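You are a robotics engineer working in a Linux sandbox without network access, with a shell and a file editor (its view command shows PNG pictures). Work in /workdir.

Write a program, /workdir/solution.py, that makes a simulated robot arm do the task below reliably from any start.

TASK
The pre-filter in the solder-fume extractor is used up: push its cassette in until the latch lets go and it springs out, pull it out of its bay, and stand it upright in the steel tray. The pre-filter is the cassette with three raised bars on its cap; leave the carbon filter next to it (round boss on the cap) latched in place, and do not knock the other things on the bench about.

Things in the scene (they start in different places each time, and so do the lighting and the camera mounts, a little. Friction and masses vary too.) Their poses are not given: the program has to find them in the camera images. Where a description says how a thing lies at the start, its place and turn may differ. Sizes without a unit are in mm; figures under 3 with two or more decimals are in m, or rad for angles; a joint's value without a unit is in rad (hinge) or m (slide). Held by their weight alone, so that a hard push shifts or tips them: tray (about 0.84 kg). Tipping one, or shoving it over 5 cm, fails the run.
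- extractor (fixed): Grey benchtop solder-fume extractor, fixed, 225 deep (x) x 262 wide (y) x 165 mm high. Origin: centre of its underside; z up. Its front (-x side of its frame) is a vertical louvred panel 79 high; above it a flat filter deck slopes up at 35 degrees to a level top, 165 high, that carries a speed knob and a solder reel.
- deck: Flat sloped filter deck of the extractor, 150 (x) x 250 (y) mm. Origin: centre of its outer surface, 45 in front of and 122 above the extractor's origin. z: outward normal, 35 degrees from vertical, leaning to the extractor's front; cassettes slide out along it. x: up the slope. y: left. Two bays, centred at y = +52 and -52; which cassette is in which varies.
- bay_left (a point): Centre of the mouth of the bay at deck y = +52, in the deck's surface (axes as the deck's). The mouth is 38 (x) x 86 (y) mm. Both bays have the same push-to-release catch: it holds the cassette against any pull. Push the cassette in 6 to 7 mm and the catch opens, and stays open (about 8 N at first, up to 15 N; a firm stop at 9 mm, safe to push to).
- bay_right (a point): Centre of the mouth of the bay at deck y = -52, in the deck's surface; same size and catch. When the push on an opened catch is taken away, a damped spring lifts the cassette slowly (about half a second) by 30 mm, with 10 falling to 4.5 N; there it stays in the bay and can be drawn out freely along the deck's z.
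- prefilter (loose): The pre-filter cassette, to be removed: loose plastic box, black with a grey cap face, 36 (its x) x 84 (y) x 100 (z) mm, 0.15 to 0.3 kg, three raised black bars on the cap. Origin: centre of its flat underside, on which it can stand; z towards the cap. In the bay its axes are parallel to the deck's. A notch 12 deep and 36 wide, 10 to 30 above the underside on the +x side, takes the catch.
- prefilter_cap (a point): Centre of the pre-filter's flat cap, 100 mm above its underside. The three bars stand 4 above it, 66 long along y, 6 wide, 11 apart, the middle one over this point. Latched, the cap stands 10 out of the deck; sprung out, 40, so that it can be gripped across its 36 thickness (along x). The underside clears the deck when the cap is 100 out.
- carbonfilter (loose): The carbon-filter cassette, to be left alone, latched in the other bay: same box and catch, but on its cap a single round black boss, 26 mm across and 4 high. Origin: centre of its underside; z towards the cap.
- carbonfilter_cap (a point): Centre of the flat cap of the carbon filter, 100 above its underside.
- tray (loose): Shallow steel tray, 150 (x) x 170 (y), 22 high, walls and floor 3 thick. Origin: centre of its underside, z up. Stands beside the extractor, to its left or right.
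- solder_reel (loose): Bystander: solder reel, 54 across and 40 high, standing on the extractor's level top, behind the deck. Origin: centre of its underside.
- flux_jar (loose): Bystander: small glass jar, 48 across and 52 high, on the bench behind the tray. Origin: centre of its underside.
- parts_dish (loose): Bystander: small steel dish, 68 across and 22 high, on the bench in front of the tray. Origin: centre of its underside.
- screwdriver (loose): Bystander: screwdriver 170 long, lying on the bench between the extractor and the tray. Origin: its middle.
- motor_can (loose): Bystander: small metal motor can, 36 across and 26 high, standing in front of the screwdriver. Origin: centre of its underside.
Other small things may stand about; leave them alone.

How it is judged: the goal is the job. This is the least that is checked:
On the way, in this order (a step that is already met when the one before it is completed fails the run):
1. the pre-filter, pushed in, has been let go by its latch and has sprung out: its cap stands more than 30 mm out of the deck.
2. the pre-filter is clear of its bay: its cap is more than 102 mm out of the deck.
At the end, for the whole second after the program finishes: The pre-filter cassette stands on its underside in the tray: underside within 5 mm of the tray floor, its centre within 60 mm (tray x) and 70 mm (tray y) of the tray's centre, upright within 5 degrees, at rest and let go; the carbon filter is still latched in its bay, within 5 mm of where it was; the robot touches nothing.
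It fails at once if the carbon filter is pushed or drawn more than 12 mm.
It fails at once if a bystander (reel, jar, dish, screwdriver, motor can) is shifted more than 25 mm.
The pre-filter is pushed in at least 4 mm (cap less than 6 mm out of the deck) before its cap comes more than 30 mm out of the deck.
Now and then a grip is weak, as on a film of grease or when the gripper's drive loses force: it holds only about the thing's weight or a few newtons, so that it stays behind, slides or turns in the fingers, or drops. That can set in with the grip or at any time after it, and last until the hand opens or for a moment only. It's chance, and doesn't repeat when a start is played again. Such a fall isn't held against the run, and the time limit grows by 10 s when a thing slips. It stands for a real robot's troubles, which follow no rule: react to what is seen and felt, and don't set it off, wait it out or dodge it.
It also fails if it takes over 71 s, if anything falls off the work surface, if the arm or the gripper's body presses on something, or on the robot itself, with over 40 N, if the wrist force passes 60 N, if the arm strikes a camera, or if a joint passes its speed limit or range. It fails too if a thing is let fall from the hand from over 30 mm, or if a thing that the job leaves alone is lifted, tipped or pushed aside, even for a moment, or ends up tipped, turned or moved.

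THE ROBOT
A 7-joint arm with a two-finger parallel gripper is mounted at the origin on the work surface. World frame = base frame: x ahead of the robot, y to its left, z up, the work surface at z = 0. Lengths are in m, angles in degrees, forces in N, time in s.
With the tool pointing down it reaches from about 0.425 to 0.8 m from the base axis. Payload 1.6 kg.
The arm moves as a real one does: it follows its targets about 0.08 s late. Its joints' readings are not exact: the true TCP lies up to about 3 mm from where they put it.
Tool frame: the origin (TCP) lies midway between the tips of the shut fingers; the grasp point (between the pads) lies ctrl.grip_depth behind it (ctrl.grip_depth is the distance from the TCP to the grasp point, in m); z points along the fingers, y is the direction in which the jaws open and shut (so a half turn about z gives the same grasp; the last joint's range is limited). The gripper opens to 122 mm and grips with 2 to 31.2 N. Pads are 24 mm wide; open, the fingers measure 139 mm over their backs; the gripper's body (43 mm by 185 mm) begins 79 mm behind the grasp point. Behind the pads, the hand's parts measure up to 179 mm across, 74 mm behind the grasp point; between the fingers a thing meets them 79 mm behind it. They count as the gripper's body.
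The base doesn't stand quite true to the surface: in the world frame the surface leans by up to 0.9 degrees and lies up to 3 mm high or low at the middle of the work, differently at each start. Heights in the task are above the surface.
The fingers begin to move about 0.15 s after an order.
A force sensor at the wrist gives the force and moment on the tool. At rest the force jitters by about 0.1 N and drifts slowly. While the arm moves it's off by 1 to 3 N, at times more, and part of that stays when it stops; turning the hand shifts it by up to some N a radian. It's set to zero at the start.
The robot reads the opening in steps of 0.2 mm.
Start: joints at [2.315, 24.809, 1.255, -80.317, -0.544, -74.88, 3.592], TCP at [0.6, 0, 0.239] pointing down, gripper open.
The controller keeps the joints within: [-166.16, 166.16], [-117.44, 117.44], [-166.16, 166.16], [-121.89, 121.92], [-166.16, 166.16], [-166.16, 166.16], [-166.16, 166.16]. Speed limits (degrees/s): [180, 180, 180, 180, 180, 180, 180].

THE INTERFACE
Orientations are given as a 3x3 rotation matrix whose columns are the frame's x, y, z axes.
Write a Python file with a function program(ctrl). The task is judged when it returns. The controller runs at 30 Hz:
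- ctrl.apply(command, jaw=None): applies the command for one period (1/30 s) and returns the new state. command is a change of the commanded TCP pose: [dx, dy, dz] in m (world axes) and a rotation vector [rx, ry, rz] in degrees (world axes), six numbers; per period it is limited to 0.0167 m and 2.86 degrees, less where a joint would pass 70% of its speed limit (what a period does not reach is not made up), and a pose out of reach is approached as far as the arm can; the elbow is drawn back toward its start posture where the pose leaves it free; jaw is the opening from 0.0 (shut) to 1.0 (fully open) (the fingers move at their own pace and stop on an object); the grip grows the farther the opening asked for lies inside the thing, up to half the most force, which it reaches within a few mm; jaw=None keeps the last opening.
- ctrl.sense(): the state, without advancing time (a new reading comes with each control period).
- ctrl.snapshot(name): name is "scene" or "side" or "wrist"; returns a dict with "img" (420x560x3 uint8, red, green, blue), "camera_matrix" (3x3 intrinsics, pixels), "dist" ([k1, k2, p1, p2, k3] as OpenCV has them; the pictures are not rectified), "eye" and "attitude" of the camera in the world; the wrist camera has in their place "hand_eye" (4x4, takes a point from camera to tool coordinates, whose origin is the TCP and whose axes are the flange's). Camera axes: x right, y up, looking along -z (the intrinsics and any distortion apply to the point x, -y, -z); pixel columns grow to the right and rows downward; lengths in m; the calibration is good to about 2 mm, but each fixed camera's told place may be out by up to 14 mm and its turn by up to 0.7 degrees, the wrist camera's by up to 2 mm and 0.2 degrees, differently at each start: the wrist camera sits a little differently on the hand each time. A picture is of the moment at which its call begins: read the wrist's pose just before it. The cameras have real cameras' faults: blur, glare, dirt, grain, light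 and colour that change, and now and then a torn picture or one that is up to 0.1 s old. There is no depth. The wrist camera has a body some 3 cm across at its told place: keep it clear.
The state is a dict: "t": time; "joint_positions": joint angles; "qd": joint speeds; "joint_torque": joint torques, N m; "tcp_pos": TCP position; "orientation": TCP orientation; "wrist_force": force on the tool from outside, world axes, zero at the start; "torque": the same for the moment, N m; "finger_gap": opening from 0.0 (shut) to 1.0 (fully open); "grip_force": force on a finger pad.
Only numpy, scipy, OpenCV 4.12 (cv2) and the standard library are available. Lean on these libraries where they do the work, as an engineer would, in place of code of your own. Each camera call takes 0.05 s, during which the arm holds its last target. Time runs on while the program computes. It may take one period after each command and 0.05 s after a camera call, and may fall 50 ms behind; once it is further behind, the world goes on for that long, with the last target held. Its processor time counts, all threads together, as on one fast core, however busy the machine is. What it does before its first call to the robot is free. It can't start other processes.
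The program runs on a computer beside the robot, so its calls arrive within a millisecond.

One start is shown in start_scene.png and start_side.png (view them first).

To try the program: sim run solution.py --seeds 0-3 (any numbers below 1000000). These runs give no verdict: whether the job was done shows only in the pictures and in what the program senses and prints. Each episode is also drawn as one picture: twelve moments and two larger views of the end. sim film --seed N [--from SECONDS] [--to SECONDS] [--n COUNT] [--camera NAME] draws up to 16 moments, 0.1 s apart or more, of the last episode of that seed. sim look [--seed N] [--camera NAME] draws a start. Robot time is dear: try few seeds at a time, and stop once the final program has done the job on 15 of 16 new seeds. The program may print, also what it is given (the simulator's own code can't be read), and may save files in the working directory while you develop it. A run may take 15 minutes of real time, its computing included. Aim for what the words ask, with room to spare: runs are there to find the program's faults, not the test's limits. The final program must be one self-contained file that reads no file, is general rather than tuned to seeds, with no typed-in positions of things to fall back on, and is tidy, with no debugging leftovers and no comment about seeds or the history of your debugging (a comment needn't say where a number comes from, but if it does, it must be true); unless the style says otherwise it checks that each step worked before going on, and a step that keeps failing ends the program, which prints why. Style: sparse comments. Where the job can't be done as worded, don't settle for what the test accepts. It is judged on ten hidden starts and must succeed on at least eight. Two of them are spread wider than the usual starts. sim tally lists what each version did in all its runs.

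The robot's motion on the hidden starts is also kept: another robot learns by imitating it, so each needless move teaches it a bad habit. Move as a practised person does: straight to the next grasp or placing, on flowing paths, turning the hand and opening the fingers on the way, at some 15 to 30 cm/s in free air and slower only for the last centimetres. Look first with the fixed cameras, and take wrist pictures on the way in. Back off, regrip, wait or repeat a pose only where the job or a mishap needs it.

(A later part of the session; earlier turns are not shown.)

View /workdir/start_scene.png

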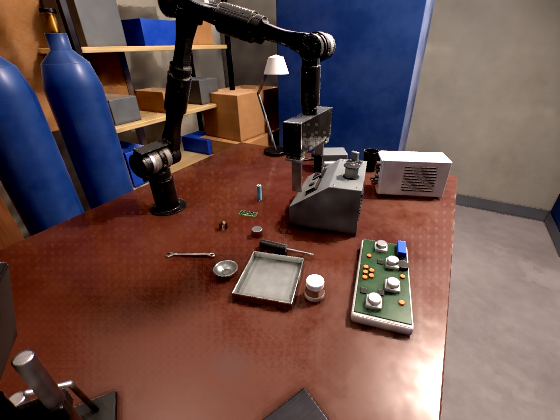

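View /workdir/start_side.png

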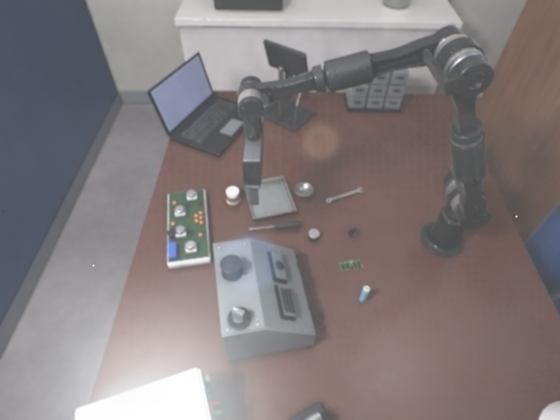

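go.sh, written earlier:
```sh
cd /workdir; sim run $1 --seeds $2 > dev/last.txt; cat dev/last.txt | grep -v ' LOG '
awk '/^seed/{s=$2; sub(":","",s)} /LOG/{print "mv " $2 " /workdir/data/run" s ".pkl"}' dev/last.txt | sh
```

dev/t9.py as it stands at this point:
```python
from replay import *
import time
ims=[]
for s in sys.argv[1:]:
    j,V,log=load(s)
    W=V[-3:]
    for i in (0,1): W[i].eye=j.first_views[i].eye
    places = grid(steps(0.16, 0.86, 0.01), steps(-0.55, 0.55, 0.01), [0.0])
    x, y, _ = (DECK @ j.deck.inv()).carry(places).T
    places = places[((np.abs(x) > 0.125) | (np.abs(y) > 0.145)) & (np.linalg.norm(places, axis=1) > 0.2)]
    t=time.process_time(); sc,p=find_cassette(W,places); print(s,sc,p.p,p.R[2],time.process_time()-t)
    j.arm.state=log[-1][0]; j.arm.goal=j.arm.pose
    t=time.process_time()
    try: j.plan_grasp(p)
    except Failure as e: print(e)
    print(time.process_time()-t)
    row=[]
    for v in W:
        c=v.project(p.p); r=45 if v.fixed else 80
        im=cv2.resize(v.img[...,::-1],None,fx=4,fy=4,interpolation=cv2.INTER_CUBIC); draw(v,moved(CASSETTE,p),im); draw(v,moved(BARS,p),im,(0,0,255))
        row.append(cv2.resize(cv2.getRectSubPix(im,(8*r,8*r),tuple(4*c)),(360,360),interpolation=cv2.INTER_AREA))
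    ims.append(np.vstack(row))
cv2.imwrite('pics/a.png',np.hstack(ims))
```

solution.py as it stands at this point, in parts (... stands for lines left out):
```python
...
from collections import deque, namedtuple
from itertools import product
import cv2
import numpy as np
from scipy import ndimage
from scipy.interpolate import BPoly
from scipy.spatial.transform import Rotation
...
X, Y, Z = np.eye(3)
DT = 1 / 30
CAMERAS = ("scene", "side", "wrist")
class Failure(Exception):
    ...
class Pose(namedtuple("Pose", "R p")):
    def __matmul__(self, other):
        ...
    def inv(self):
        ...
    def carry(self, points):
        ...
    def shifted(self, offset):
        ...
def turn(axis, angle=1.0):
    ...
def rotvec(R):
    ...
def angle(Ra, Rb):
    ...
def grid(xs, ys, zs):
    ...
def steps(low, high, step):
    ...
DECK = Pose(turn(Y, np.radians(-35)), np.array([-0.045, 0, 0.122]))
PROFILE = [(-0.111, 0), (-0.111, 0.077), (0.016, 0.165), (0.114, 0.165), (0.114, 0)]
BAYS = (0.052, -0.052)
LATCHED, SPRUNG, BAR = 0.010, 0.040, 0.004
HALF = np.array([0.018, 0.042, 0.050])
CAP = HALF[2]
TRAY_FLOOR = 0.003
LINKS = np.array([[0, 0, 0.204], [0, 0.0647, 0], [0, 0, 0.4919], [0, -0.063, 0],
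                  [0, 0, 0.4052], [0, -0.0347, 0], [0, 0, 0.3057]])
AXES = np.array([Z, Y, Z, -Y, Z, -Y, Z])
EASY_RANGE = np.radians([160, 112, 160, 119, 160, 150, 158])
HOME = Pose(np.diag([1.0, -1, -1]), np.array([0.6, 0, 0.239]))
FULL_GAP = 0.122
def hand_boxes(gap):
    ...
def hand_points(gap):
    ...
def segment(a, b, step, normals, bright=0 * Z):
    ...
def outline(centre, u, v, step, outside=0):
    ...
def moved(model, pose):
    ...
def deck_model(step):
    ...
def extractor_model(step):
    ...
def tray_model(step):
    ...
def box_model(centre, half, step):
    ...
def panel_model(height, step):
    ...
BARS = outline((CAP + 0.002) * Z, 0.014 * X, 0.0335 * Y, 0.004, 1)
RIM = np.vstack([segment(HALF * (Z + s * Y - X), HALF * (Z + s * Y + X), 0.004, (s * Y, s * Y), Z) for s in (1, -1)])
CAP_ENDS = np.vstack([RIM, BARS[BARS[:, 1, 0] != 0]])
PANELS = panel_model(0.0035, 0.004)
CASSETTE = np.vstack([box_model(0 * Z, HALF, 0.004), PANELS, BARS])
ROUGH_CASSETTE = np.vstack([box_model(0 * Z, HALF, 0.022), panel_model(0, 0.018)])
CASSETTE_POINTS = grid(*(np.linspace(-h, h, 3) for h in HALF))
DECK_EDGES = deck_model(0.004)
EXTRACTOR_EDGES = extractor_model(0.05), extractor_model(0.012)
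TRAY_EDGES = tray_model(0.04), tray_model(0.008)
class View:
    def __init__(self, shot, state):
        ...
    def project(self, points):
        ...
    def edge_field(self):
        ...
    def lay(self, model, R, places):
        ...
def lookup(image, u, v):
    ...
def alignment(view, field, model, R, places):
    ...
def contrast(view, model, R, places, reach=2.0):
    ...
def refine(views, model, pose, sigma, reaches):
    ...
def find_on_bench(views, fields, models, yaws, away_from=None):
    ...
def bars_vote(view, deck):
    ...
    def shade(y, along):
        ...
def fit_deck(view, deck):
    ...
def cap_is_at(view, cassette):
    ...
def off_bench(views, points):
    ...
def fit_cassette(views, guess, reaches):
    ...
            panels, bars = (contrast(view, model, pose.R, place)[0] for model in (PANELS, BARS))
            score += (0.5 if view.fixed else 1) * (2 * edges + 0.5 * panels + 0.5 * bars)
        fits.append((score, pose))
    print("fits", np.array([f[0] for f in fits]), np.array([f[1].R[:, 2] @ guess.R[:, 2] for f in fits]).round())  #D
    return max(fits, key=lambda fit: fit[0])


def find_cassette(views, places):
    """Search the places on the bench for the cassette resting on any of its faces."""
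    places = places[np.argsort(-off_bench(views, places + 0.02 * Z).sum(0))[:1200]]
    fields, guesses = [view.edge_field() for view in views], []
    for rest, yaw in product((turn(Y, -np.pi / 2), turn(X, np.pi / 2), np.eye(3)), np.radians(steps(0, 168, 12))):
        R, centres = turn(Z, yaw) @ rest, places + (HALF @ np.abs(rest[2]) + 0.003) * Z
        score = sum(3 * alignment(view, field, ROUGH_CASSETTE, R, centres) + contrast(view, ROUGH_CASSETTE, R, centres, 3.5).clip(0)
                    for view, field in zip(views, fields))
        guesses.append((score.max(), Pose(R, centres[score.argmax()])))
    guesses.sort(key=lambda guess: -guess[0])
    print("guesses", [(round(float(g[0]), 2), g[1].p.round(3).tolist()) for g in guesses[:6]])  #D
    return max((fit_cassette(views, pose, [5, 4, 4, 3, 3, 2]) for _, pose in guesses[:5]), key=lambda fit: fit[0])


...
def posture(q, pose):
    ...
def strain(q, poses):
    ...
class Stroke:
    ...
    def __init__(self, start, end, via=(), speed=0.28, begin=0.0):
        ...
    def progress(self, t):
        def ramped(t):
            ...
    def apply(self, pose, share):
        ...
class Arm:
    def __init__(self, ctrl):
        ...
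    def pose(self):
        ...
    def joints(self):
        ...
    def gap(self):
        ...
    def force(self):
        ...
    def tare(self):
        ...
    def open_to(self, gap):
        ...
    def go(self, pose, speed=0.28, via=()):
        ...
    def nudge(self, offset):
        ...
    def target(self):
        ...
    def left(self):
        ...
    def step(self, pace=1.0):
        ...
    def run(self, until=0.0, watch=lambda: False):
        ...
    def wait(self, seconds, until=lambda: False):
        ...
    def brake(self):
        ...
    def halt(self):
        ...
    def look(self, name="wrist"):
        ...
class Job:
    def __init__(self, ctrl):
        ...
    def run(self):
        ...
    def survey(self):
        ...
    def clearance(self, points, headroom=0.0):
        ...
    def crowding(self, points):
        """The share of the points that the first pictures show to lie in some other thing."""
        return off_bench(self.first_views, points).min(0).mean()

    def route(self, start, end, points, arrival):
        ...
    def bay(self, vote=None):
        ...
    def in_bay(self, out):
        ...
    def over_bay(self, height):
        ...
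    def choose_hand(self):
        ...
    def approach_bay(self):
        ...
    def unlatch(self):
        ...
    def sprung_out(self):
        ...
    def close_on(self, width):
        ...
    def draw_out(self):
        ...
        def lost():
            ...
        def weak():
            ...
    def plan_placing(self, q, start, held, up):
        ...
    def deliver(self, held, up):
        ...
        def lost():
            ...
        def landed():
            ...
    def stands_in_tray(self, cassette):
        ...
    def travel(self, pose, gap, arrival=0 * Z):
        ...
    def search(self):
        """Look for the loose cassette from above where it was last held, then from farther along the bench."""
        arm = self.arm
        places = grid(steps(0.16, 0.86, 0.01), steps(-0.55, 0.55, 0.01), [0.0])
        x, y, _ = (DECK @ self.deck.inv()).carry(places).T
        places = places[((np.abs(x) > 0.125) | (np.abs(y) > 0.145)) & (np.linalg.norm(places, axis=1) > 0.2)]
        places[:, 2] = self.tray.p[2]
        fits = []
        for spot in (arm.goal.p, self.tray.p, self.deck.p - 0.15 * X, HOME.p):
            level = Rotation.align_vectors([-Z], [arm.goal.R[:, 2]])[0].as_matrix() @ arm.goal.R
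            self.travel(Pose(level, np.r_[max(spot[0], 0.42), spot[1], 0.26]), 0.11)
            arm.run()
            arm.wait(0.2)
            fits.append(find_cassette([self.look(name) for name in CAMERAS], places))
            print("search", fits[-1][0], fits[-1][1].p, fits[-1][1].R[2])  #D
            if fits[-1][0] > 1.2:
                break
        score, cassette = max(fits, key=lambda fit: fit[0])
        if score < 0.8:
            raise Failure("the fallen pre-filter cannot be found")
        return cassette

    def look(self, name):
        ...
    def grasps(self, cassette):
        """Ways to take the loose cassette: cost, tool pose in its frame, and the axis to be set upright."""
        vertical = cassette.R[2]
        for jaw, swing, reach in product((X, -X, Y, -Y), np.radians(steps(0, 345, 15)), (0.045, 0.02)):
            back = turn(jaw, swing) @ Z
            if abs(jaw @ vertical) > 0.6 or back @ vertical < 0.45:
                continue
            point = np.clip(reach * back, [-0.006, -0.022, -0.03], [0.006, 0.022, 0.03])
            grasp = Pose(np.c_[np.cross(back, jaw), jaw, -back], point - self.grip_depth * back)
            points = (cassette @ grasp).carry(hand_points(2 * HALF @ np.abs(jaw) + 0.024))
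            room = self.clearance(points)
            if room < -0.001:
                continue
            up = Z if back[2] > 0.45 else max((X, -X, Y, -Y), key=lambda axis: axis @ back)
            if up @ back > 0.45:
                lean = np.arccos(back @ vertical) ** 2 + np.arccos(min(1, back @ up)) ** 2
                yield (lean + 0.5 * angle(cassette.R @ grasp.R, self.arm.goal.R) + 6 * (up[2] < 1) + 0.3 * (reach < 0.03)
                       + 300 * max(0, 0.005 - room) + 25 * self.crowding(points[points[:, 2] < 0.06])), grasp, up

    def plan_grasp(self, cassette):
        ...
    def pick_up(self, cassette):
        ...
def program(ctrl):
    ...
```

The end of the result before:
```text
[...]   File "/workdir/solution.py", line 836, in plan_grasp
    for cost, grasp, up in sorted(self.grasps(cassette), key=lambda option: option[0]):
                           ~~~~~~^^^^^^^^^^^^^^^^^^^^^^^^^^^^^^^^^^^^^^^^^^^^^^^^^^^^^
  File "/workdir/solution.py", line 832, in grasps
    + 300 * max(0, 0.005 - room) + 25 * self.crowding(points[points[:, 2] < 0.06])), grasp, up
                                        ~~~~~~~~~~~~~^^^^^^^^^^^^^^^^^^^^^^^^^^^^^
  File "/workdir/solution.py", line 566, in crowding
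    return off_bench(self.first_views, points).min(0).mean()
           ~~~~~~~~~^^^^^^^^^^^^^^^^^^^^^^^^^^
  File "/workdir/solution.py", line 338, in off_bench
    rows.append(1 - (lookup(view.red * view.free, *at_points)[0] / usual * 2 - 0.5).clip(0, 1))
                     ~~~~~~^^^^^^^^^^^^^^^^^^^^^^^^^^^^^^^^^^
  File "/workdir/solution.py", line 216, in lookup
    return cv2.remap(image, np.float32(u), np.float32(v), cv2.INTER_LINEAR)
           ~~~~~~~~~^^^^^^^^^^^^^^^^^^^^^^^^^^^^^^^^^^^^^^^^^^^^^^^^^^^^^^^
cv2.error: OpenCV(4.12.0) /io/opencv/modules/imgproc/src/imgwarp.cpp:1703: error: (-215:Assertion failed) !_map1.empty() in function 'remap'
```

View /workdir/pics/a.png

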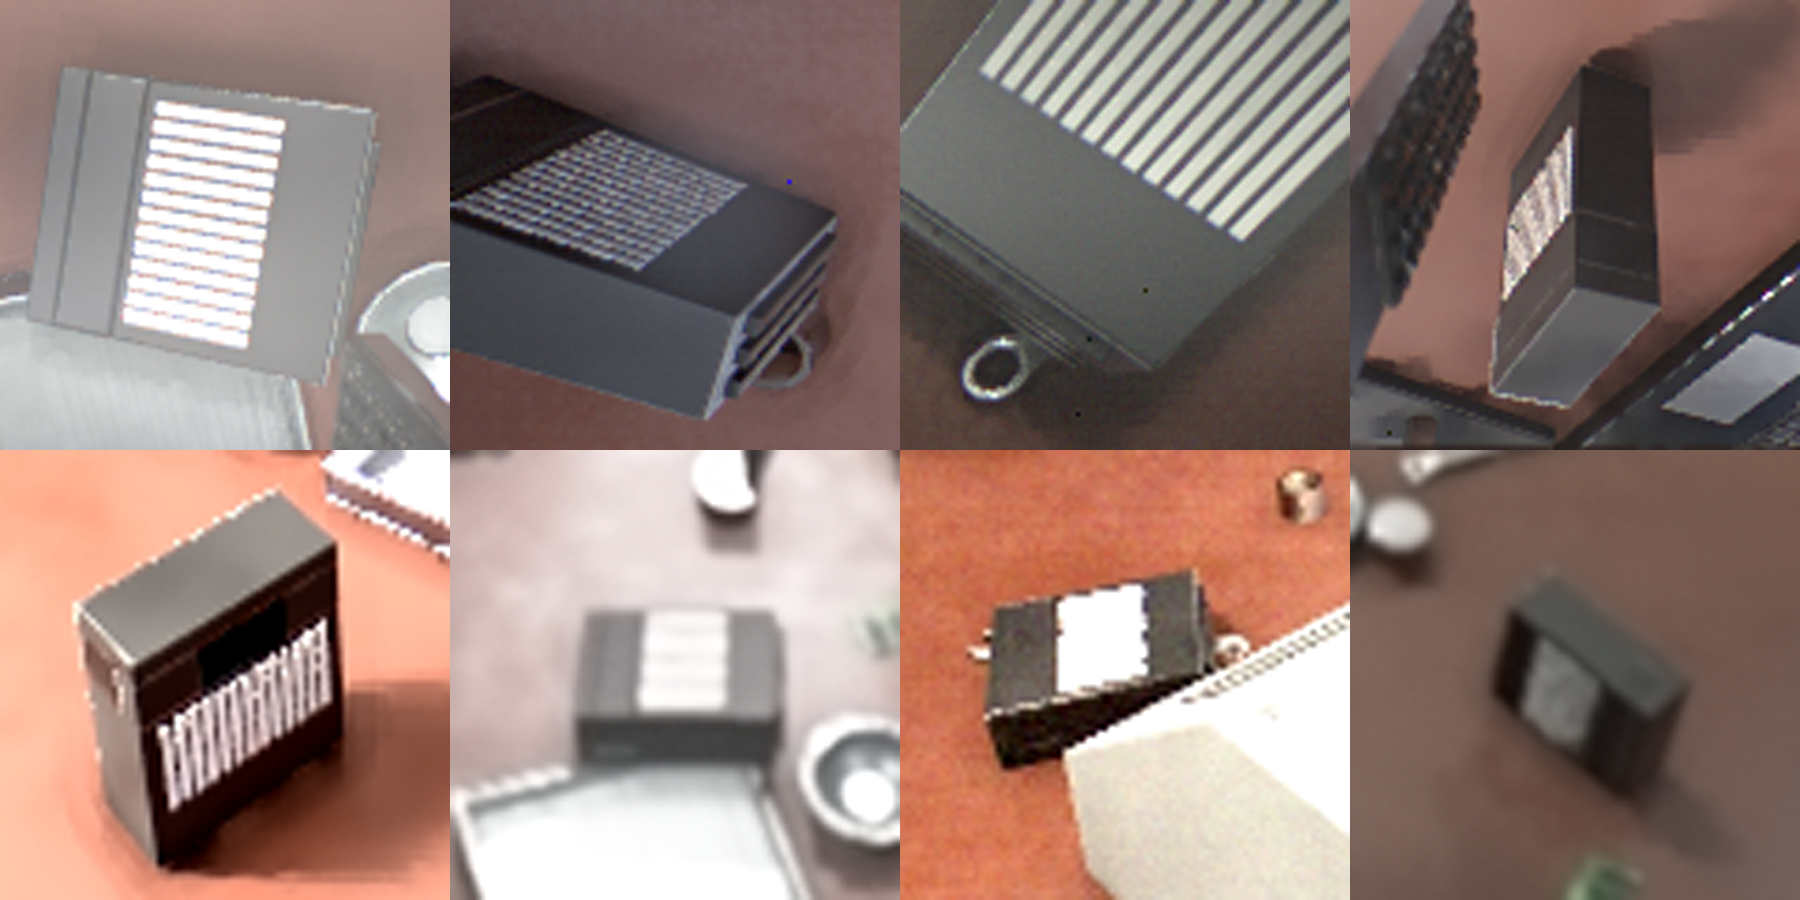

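```bash
cd /workdir; cat > dev/ed.py <<'E'
s=open('/workdir/solution.py').read()
def cut(a,b,new):
    global s
    i=s.index(a); j=s.index(b,i); s=s[:i]+new+s[j:]
def rep(a,b):
    global s
    assert s.count(a)==1,(s.count(a),a)
    s=s.replace(a,b)
def save(): open('/workdir/solution.py','w').write(s)
E
python3 - <<'E'
import sys; sys.path.insert(0,'dev')
from ed import *
cut("def find_cassette","    fields, guesses",'''def change(view, earlier, points):
    """From 0 to 1, how much a fixed camera's picture has changed around each point."""
    difference = cv2.merge([view.grey - earlier.grey, view.red - earlier.red])
    difference -= np.median(difference[::4, ::4], axis=(0, 1))
    size = cv2.GaussianBlur(np.abs(cv2.blur(difference, (3, 3))).sum(2), (0, 0), 4)
    return np.tanh(lookup(size, *view.project(points).T[:, None])[0] / 0.3)


def find_cassette(views, first_views, places):
    """Search the places on the bench for the cassette resting on any of its faces."""
    points = places + 0.025 * Z
    novelty = sum(change(view, first, points) for view, first in zip(views, first_views) if view.fixed)
    likely = np.argsort(-novelty - off_bench(views, points).sum(0))[:1500]
    places, novelty = places[likely], novelty[likely]
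''')
rep("score = sum(3 * alignment","score = novelty + sum(3 * alignment")
rep("find_cassette([self.look(name) for name in CAMERAS], places)","find_cassette([self.look(name) for name in CAMERAS], self.first_views, places)")
rep("return off_bench(self.first_views, points).min(0).mean()","return (off_bench(self.first_views, points).min(0) * (points[:, 2] < 0.06)).mean()")
rep('"""The share of the points that the first pictures show to lie in some other thing."""','"""The share of the points that lie low and, by the first pictures, in some other thing."""')
rep("25 * self.crowding(points[points[:, 2] < 0.06])","60 * self.crowding(points)")
rep("+ 6 * (up[2] < 1) +","+ up ** 2 @ [7, 6, 0] +")
save()
E
sed -i 's/find_cassette(W,places)/find_cassette(W,j.first_views,places)/' dev/t9.py; export OMP_NUM_THREADS=1 OPENBLAS_NUM_THREADS=1; python3 dev/t9.py 908 915 916 919 920; wc solution.py
```

View /workdir/pics/a.png

```text
guesses [(5.09, [0.61, -0.34, 0.053]), (4.83, [0.61, -0.34, 0.053]), (3.85, [0.61, -0.34, 0.053]), (3.61, [0.85, 0.1, 0.021]), (3.36, [0.6, -0.34, 0.045]), (3.31, [0.61, -0.35, 0.045])]
fits [1.276 1.04  1.766 1.701] [ 1.  1. -1. -1.]
fits [1.272 1.083 1.775 1.715] [ 1.  1. -1. -1.]
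fits [1.279 1.058 1.771 1.715] [ 1.  1. -1. -1.]
fits [0.208 0.492 0.582 0.531] [ 1.  1. -1. -1.]
fits [0.853 0.71  0.603 0.458] [ 1.  1. -1. -1.]
908 1.7747296387874645 [ 0.608 -0.337  0.055] [-0.005 -0.015 -1.   ] 0.5567203849999999
grasp 8.080029699314773 [-1. -0. -0.] [ 0.     0.707 -0.707] [ 0.     0.014 -0.022] [0. 1. 0.]
0.12957949000000002
guesses [(5.65, [0.28, 0.04, 0.045]), (5.12, [0.28, 0.04, 0.045]), (4.55, [0.28, 0.04, 0.045]), (4.27, [0.29, 0.03, 0.045]), (3.72, [0.29, 0.04, 0.045]), (3.7, [0.27, 0.05, 0.053])]
fits [2.292 1.614 1.274 1.482] [ 1.  1. -1. -1.]
fits [2.309 1.564 1.276 1.48 ] [ 1.  1. -1. -1.]
fits [2.138 1.837 1.306 1.497] [ 1.  1. -1. -1.]
fits [1.352 0.839 1.145 1.065] [ 1.  1. -1. -1.]
fits [0.568 0.68  0.486 0.653] [ 1.  1. -1. -1.]
915 2.3094624456491295 [0.275 0.038 0.036] [-0.001  1.    -0.01 ] 0.5767960489999999
grasp 2.8565385898884283 [-1. -0. -0.] [0.    0.707 0.707] [0.    0.014 0.022] [0. 0. 1.]
0.13633253699999992
guesses [(4.6, [0.44, 0.16, 0.021]), (4.34, [0.44, 0.16, 0.021]), (3.96, [0.43, 0.16, 0.021]), (3.88, [0.44, 0.16, 0.021]), (3.77, [0.44, 0.16, 0.045]), (3.74, [0.44, 0.16, 0.021])]
fits [1.603 1.55  1.135 1.676] [ 1.  1. -1. -1.]
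fits [1.878 1.879 1.283 1.344] [ 1.  1. -1. -1.]
fits [0.521 0.506 0.285 0.357] [ 1.  1. -1. -1.]
fits [1.569 1.514 1.107 1.561] [ 1.  1. -1. -1.]
fits [0.611 0.71  0.222 0.582] [ 1.  1. -1. -1.]
916 1.879270574140909 [0.446 0.156 0.037] [0.962 0.254 0.102] 0.5446872709999999
grasp 8.594513205070822 [-0. -1. -0.] [ 1.  0. -0.] [-0.005  0.    -0.   ] [1. 0. 0.]
0.07805331999999998
guesses [(5.48, [0.33, -0.21, 0.021]), (5.01, [0.32, -0.21, 0.021]), (4.98, [0.32, -0.21, 0.021]), (4.41, [0.33, -0.21, 0.021]), (4.3, [0.33, -0.22, 0.021]), (3.89, [0.32, -0.22, 0.021])]
fits [1.229 1.185 0.652 1.203] [ 1.  1. -1. -1.]
fits [1.049 0.924 0.814 1.105] [ 1.  1. -1. -1.]
fits [1.081 1.113 1.105 1.174] [ 1.  1. -1. -1.]
fits [0.917 0.866 0.709 0.931] [ 1.  1. -1. -1.]
fits [0.657 0.535 0.707 0.754] [ 1.  1. -1. -1.]
919 1.229058770452797 [ 0.327 -0.207  0.016] [0.993 0.118 0.024] 0.5327907249999999
grasp 9.310724280473966 [0. 1. 0.] [1. 0. 0.] [-0.005  0.     0.   ] [1. 0. 0.]
0.03656571600000014
guesses [(3.36, [0.56, 0.11, 0.021]), (3.3, [0.53, 0.12, 0.021]), (3.29, [0.81, 0.18, 0.021]), (3.21, [0.56, 0.11, 0.021]), (3.2, [0.56, 0.11, 0.021]), (3.19, [0.54, 0.12, 0.021])]
fits [0.414 0.364 0.294 0.291] [ 1.  1. -1. -1.]
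fits [0.497 0.476 0.515 0.494] [ 1.  1. -1. -1.]
fits [0.525 0.464 1.013 0.996] [ 1.  1. -1. -1.]
fits [0.343 0.267 0.246 0.194] [ 1.  1. -1. -1.]
fits [0.193 0.351 0.272 0.277] [ 1.  1. -1. -1.]
920 1.013067280810831 [0.812 0.185 0.02 ] [0.998 0.01  0.055] 0.5487844499999994
grasp 9.320569801830286 [0. 1. 0.] [ 0.966  0.    -0.259] [-0.005  0.    -0.009] [1. 0. 0.]
0.19379956500000084
  905  4992 40824 solution.py
```

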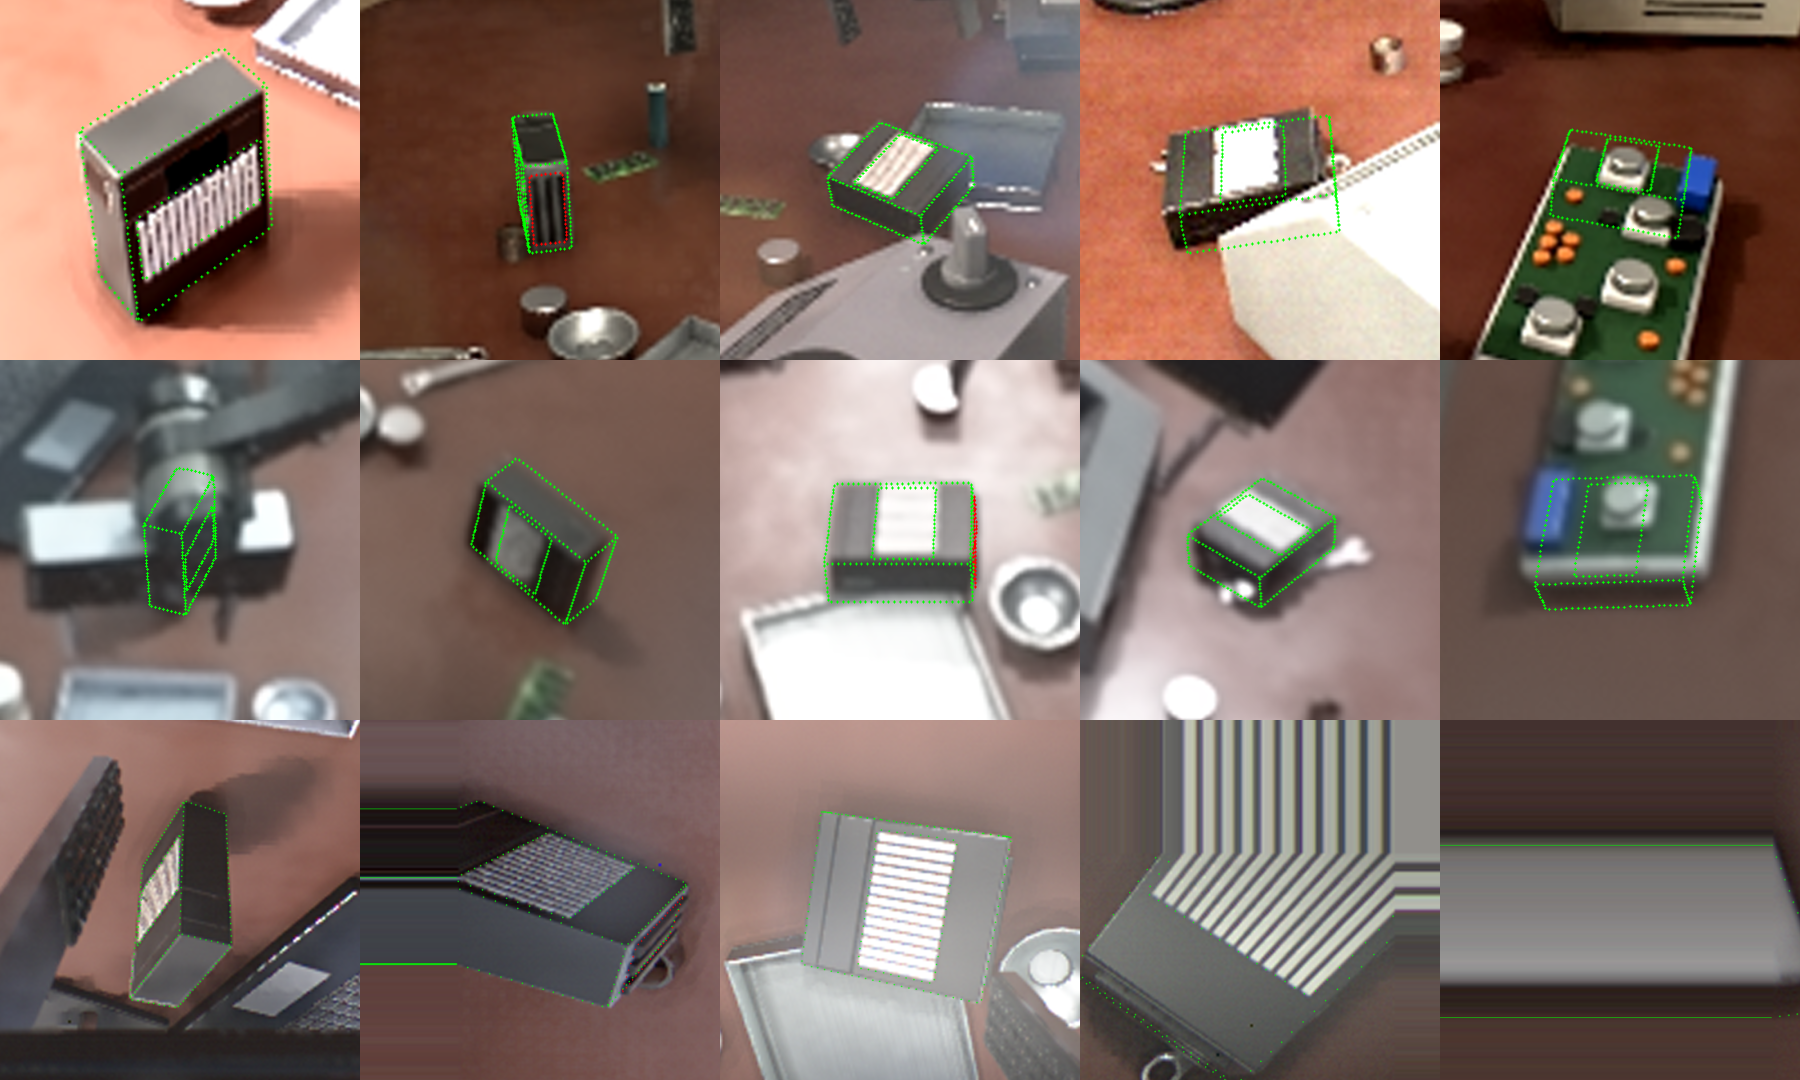

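```bash
cd /workdir; python3 - <<'E'
import sys; sys.path.insert(0,'dev')
from ed import *
rep("fits[-1][0] > 1.2:","fits[-1][0] > 1.4:")
rep("if score < 0.8:","if score < 1.1:")
save()
E
cat > dev/mk.sh <<'E'
cd /workdir; (cat solution.py; sed "s/^INJ=None/INJ=$1/" dev/wrap.py) > dev/w.py
E
bash dev/mk.sh "(0.8,2.1,42,.4)"; bash dev/go.sh dev/w.py 24-27 | grep -v "^    \(fits\|guesses\|deck\)"
```

```text
seed 24: ran (9.62 s, 0.9 s of it while the program computed)
  peaks (forces smoothed over 0.04 s; joint_speed as a share of its limit): {'wrist_N': 21.24, 'joint_speed': 0.58}
  printed:
    inject at 1.01
    push 0.017133799606772703 0.007392300253693577 20.056309054362092 [-0.0018 -0.0007  0.0063]
    cap [ 0.    -0.002  0.   ] 0.7411912 0.7411912
    grip [-0.2135  0.1217  0.5411] [-0.0014  0.0017  0.0096]
    cap [ 0.    -0.002  0.   ] 0.74118704 0.74118704
    The pre-filter fell from the fingers.
    search 2.2451169389792263 [ 0.3181 -0.0931  0.0118] [ 0.9997 -0.0089 -0.0219]
    Stopped: the fallen pre-filter lies where the hand cannot take it.
    q4 min -119.8  q6 max -27.8  q7 absmax 96
seed 25: ran (26.47 s, 1.45 s of it while the program computed)
  peaks (forces smoothed over 0.04 s; joint_speed as a share of its limit): {'wrist_N': 23.27, 'joint_speed': 0.5}
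  printed:
    inject at 1.39
    push 0.016771556777222352 0.0071906818834694885 20.207092134810072 [-0.001  -0.0027  0.0074]
    cap [0.    0.002 0.   ] 0.78060216 0.78060216
    grip [-1.1761 -0.407  -1.3986] [ 0.0009 -0.0057  0.0081]
    cap [0.    0.002 0.   ] 0.7367774 0.7367774
    The pre-filter fell from the fingers.
    search 2.1717198875096293 [ 0.342  -0.1098  0.0216] [ 0.9978 -0.0512  0.0417]
    grasp 7.750587927321982 [-0. -1. -0.] [ 0.9659  0.     -0.2588] [-0.0051  0.     -0.0087] [1. 0. 0.]
    near 2.0745988548582845 [ 0.0003  0.0034 -0.001 ] 3.4508420543245646 [ 0.9998 -0.0025  0.0188]
    reach [-0.0001 -0.0008  0.0005] [0.3823 0.0452 0.2996]
    down 0.014578311287560219 [ 0.0001 -0.0006 -0.0019] [-0.1554  0.1834  4.8318]
    search 2.248173393697854 [ 0.559  -0.1733  0.0207] [ 0.9951 -0.0148  0.098 ]
    grasp 4.530026639414959 [-0. -1. -0.] [0.866 0.    0.5  ] [-0.004   0.      0.0168] [0. 0. 1.]
    near 1.5691320684218852 [ 0.0038  0.0014 -0.0008] 3.6604768731609165 [ 0.9993 -0.0008  0.0364]
    reach [-0.0019 -0.0029  0.0003] [-0.7371  0.0514 -0.757 ]
    down 2.5857038769492915 [ 0.0001 -0.0024  0.002 ] [0.6975 0.6666 4.6413]
    stands 0.7940912
    The pre-filter stands in the tray.
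    q4 min -118.3  q6 max -21.1  q7 absmax 89
seed 26: ran (18.98 s, 2.17 s of it while the program computed)
  peaks (forces smoothed over 0.04 s; joint_speed as a share of its limit): {'wrist_N': 24.08, 'joint_speed': 0.51}
  printed:
    inject at 0.85
    push 0.01307675515253621 0.003057219292001615 19.640731683169246 [-0.0002 -0.0026  0.0113]
    cap [0.    0.001 0.002] 0.4712644 0.4712644
    grip [-0.3511 -0.8853 -0.1909] [-0.0003 -0.0086  0.0105]
    cap [ 0.    -0.002  0.   ] 0.34251317 0.34251317
    down 0.6153051393703075 [ 0.0017 -0.0021  0.0092] [ 0.2821 -2.1367  4.9369]
    stands 0.19267404
    search 1.3105997311185646 [ 0.4665 -0.3256  0.0499] [-0.0283  0.0122  0.9995]
    search 1.3150387072271001 [ 0.4666 -0.3259  0.0491] [-0.0266  0.009   0.9996]
    search 0.73619587912645 [ 0.4667 -0.3191  0.0455] [-0.0234  0.0249  0.9994]
    search 1.1894759087610445 [ 0.4596 -0.3303  0.0483] [-0.0941 -0.9925  0.0784]
    The pre-filter stands in the tray.
    q4 min -121.5  q6 max -29.4  q7 absmax 130
seed 27: ran (18.15 s, 0.87 s of it while the program computed)
  peaks (forces smoothed over 0.04 s; joint_speed as a share of its limit): {'wrist_N': 21.84, 'joint_speed': 0.66}
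  printed:
    inject at 2.10
    push 0.016327542416192147 0.007500657499127901 20.17178840168209 [-0.0016 -0.0005  0.0063]
    cap [ 0.    -0.002  0.   ] 0.80333143 0.80333143
    grip [-0.387   0.3925 -0.6793] [0.001  0.0015 0.0099]
    cap [ 0.    -0.002  0.   ] 0.7723171 0.7723171
    The pre-filter fell from the fingers.
    search 1.8224465263919554 [0.5177 0.3142 0.0308] [ 0.9999 -0.0145 -0.0025]
    grasp 3.2587575699589575 [-0. -1. -0.] [0.7071 0.     0.7071] [-0.0021  0.      0.0219] [0. 0. 1.]
    near 2.106859375544104 [ 0.0005  0.0001 -0.003 ] 3.1593558737016543 [0.9989 0.0111 0.0459]
    reach [ 0.0009 -0.0003  0.0006] [-0.0869  0.409  -0.714 ]
    down 1.5310307772263865 [-0.0006  0.0028  0.0013] [-1.851   0.5205  6.693 ]
    stands 0.687329
    The pre-filter stands in the tray.
    q4 min -118.6  q6 max -19.4  q7 absmax 151
seed 24 drawn, picture: /workdir/pics/film_55_24.png
seed 25 drawn, picture: /workdir/pics/film_55_25.png
seed 26 drawn, picture: /workdir/pics/film_55_26.png
seed 27 drawn, picture: /workdir/pics/film_55_27.png
4 run
```

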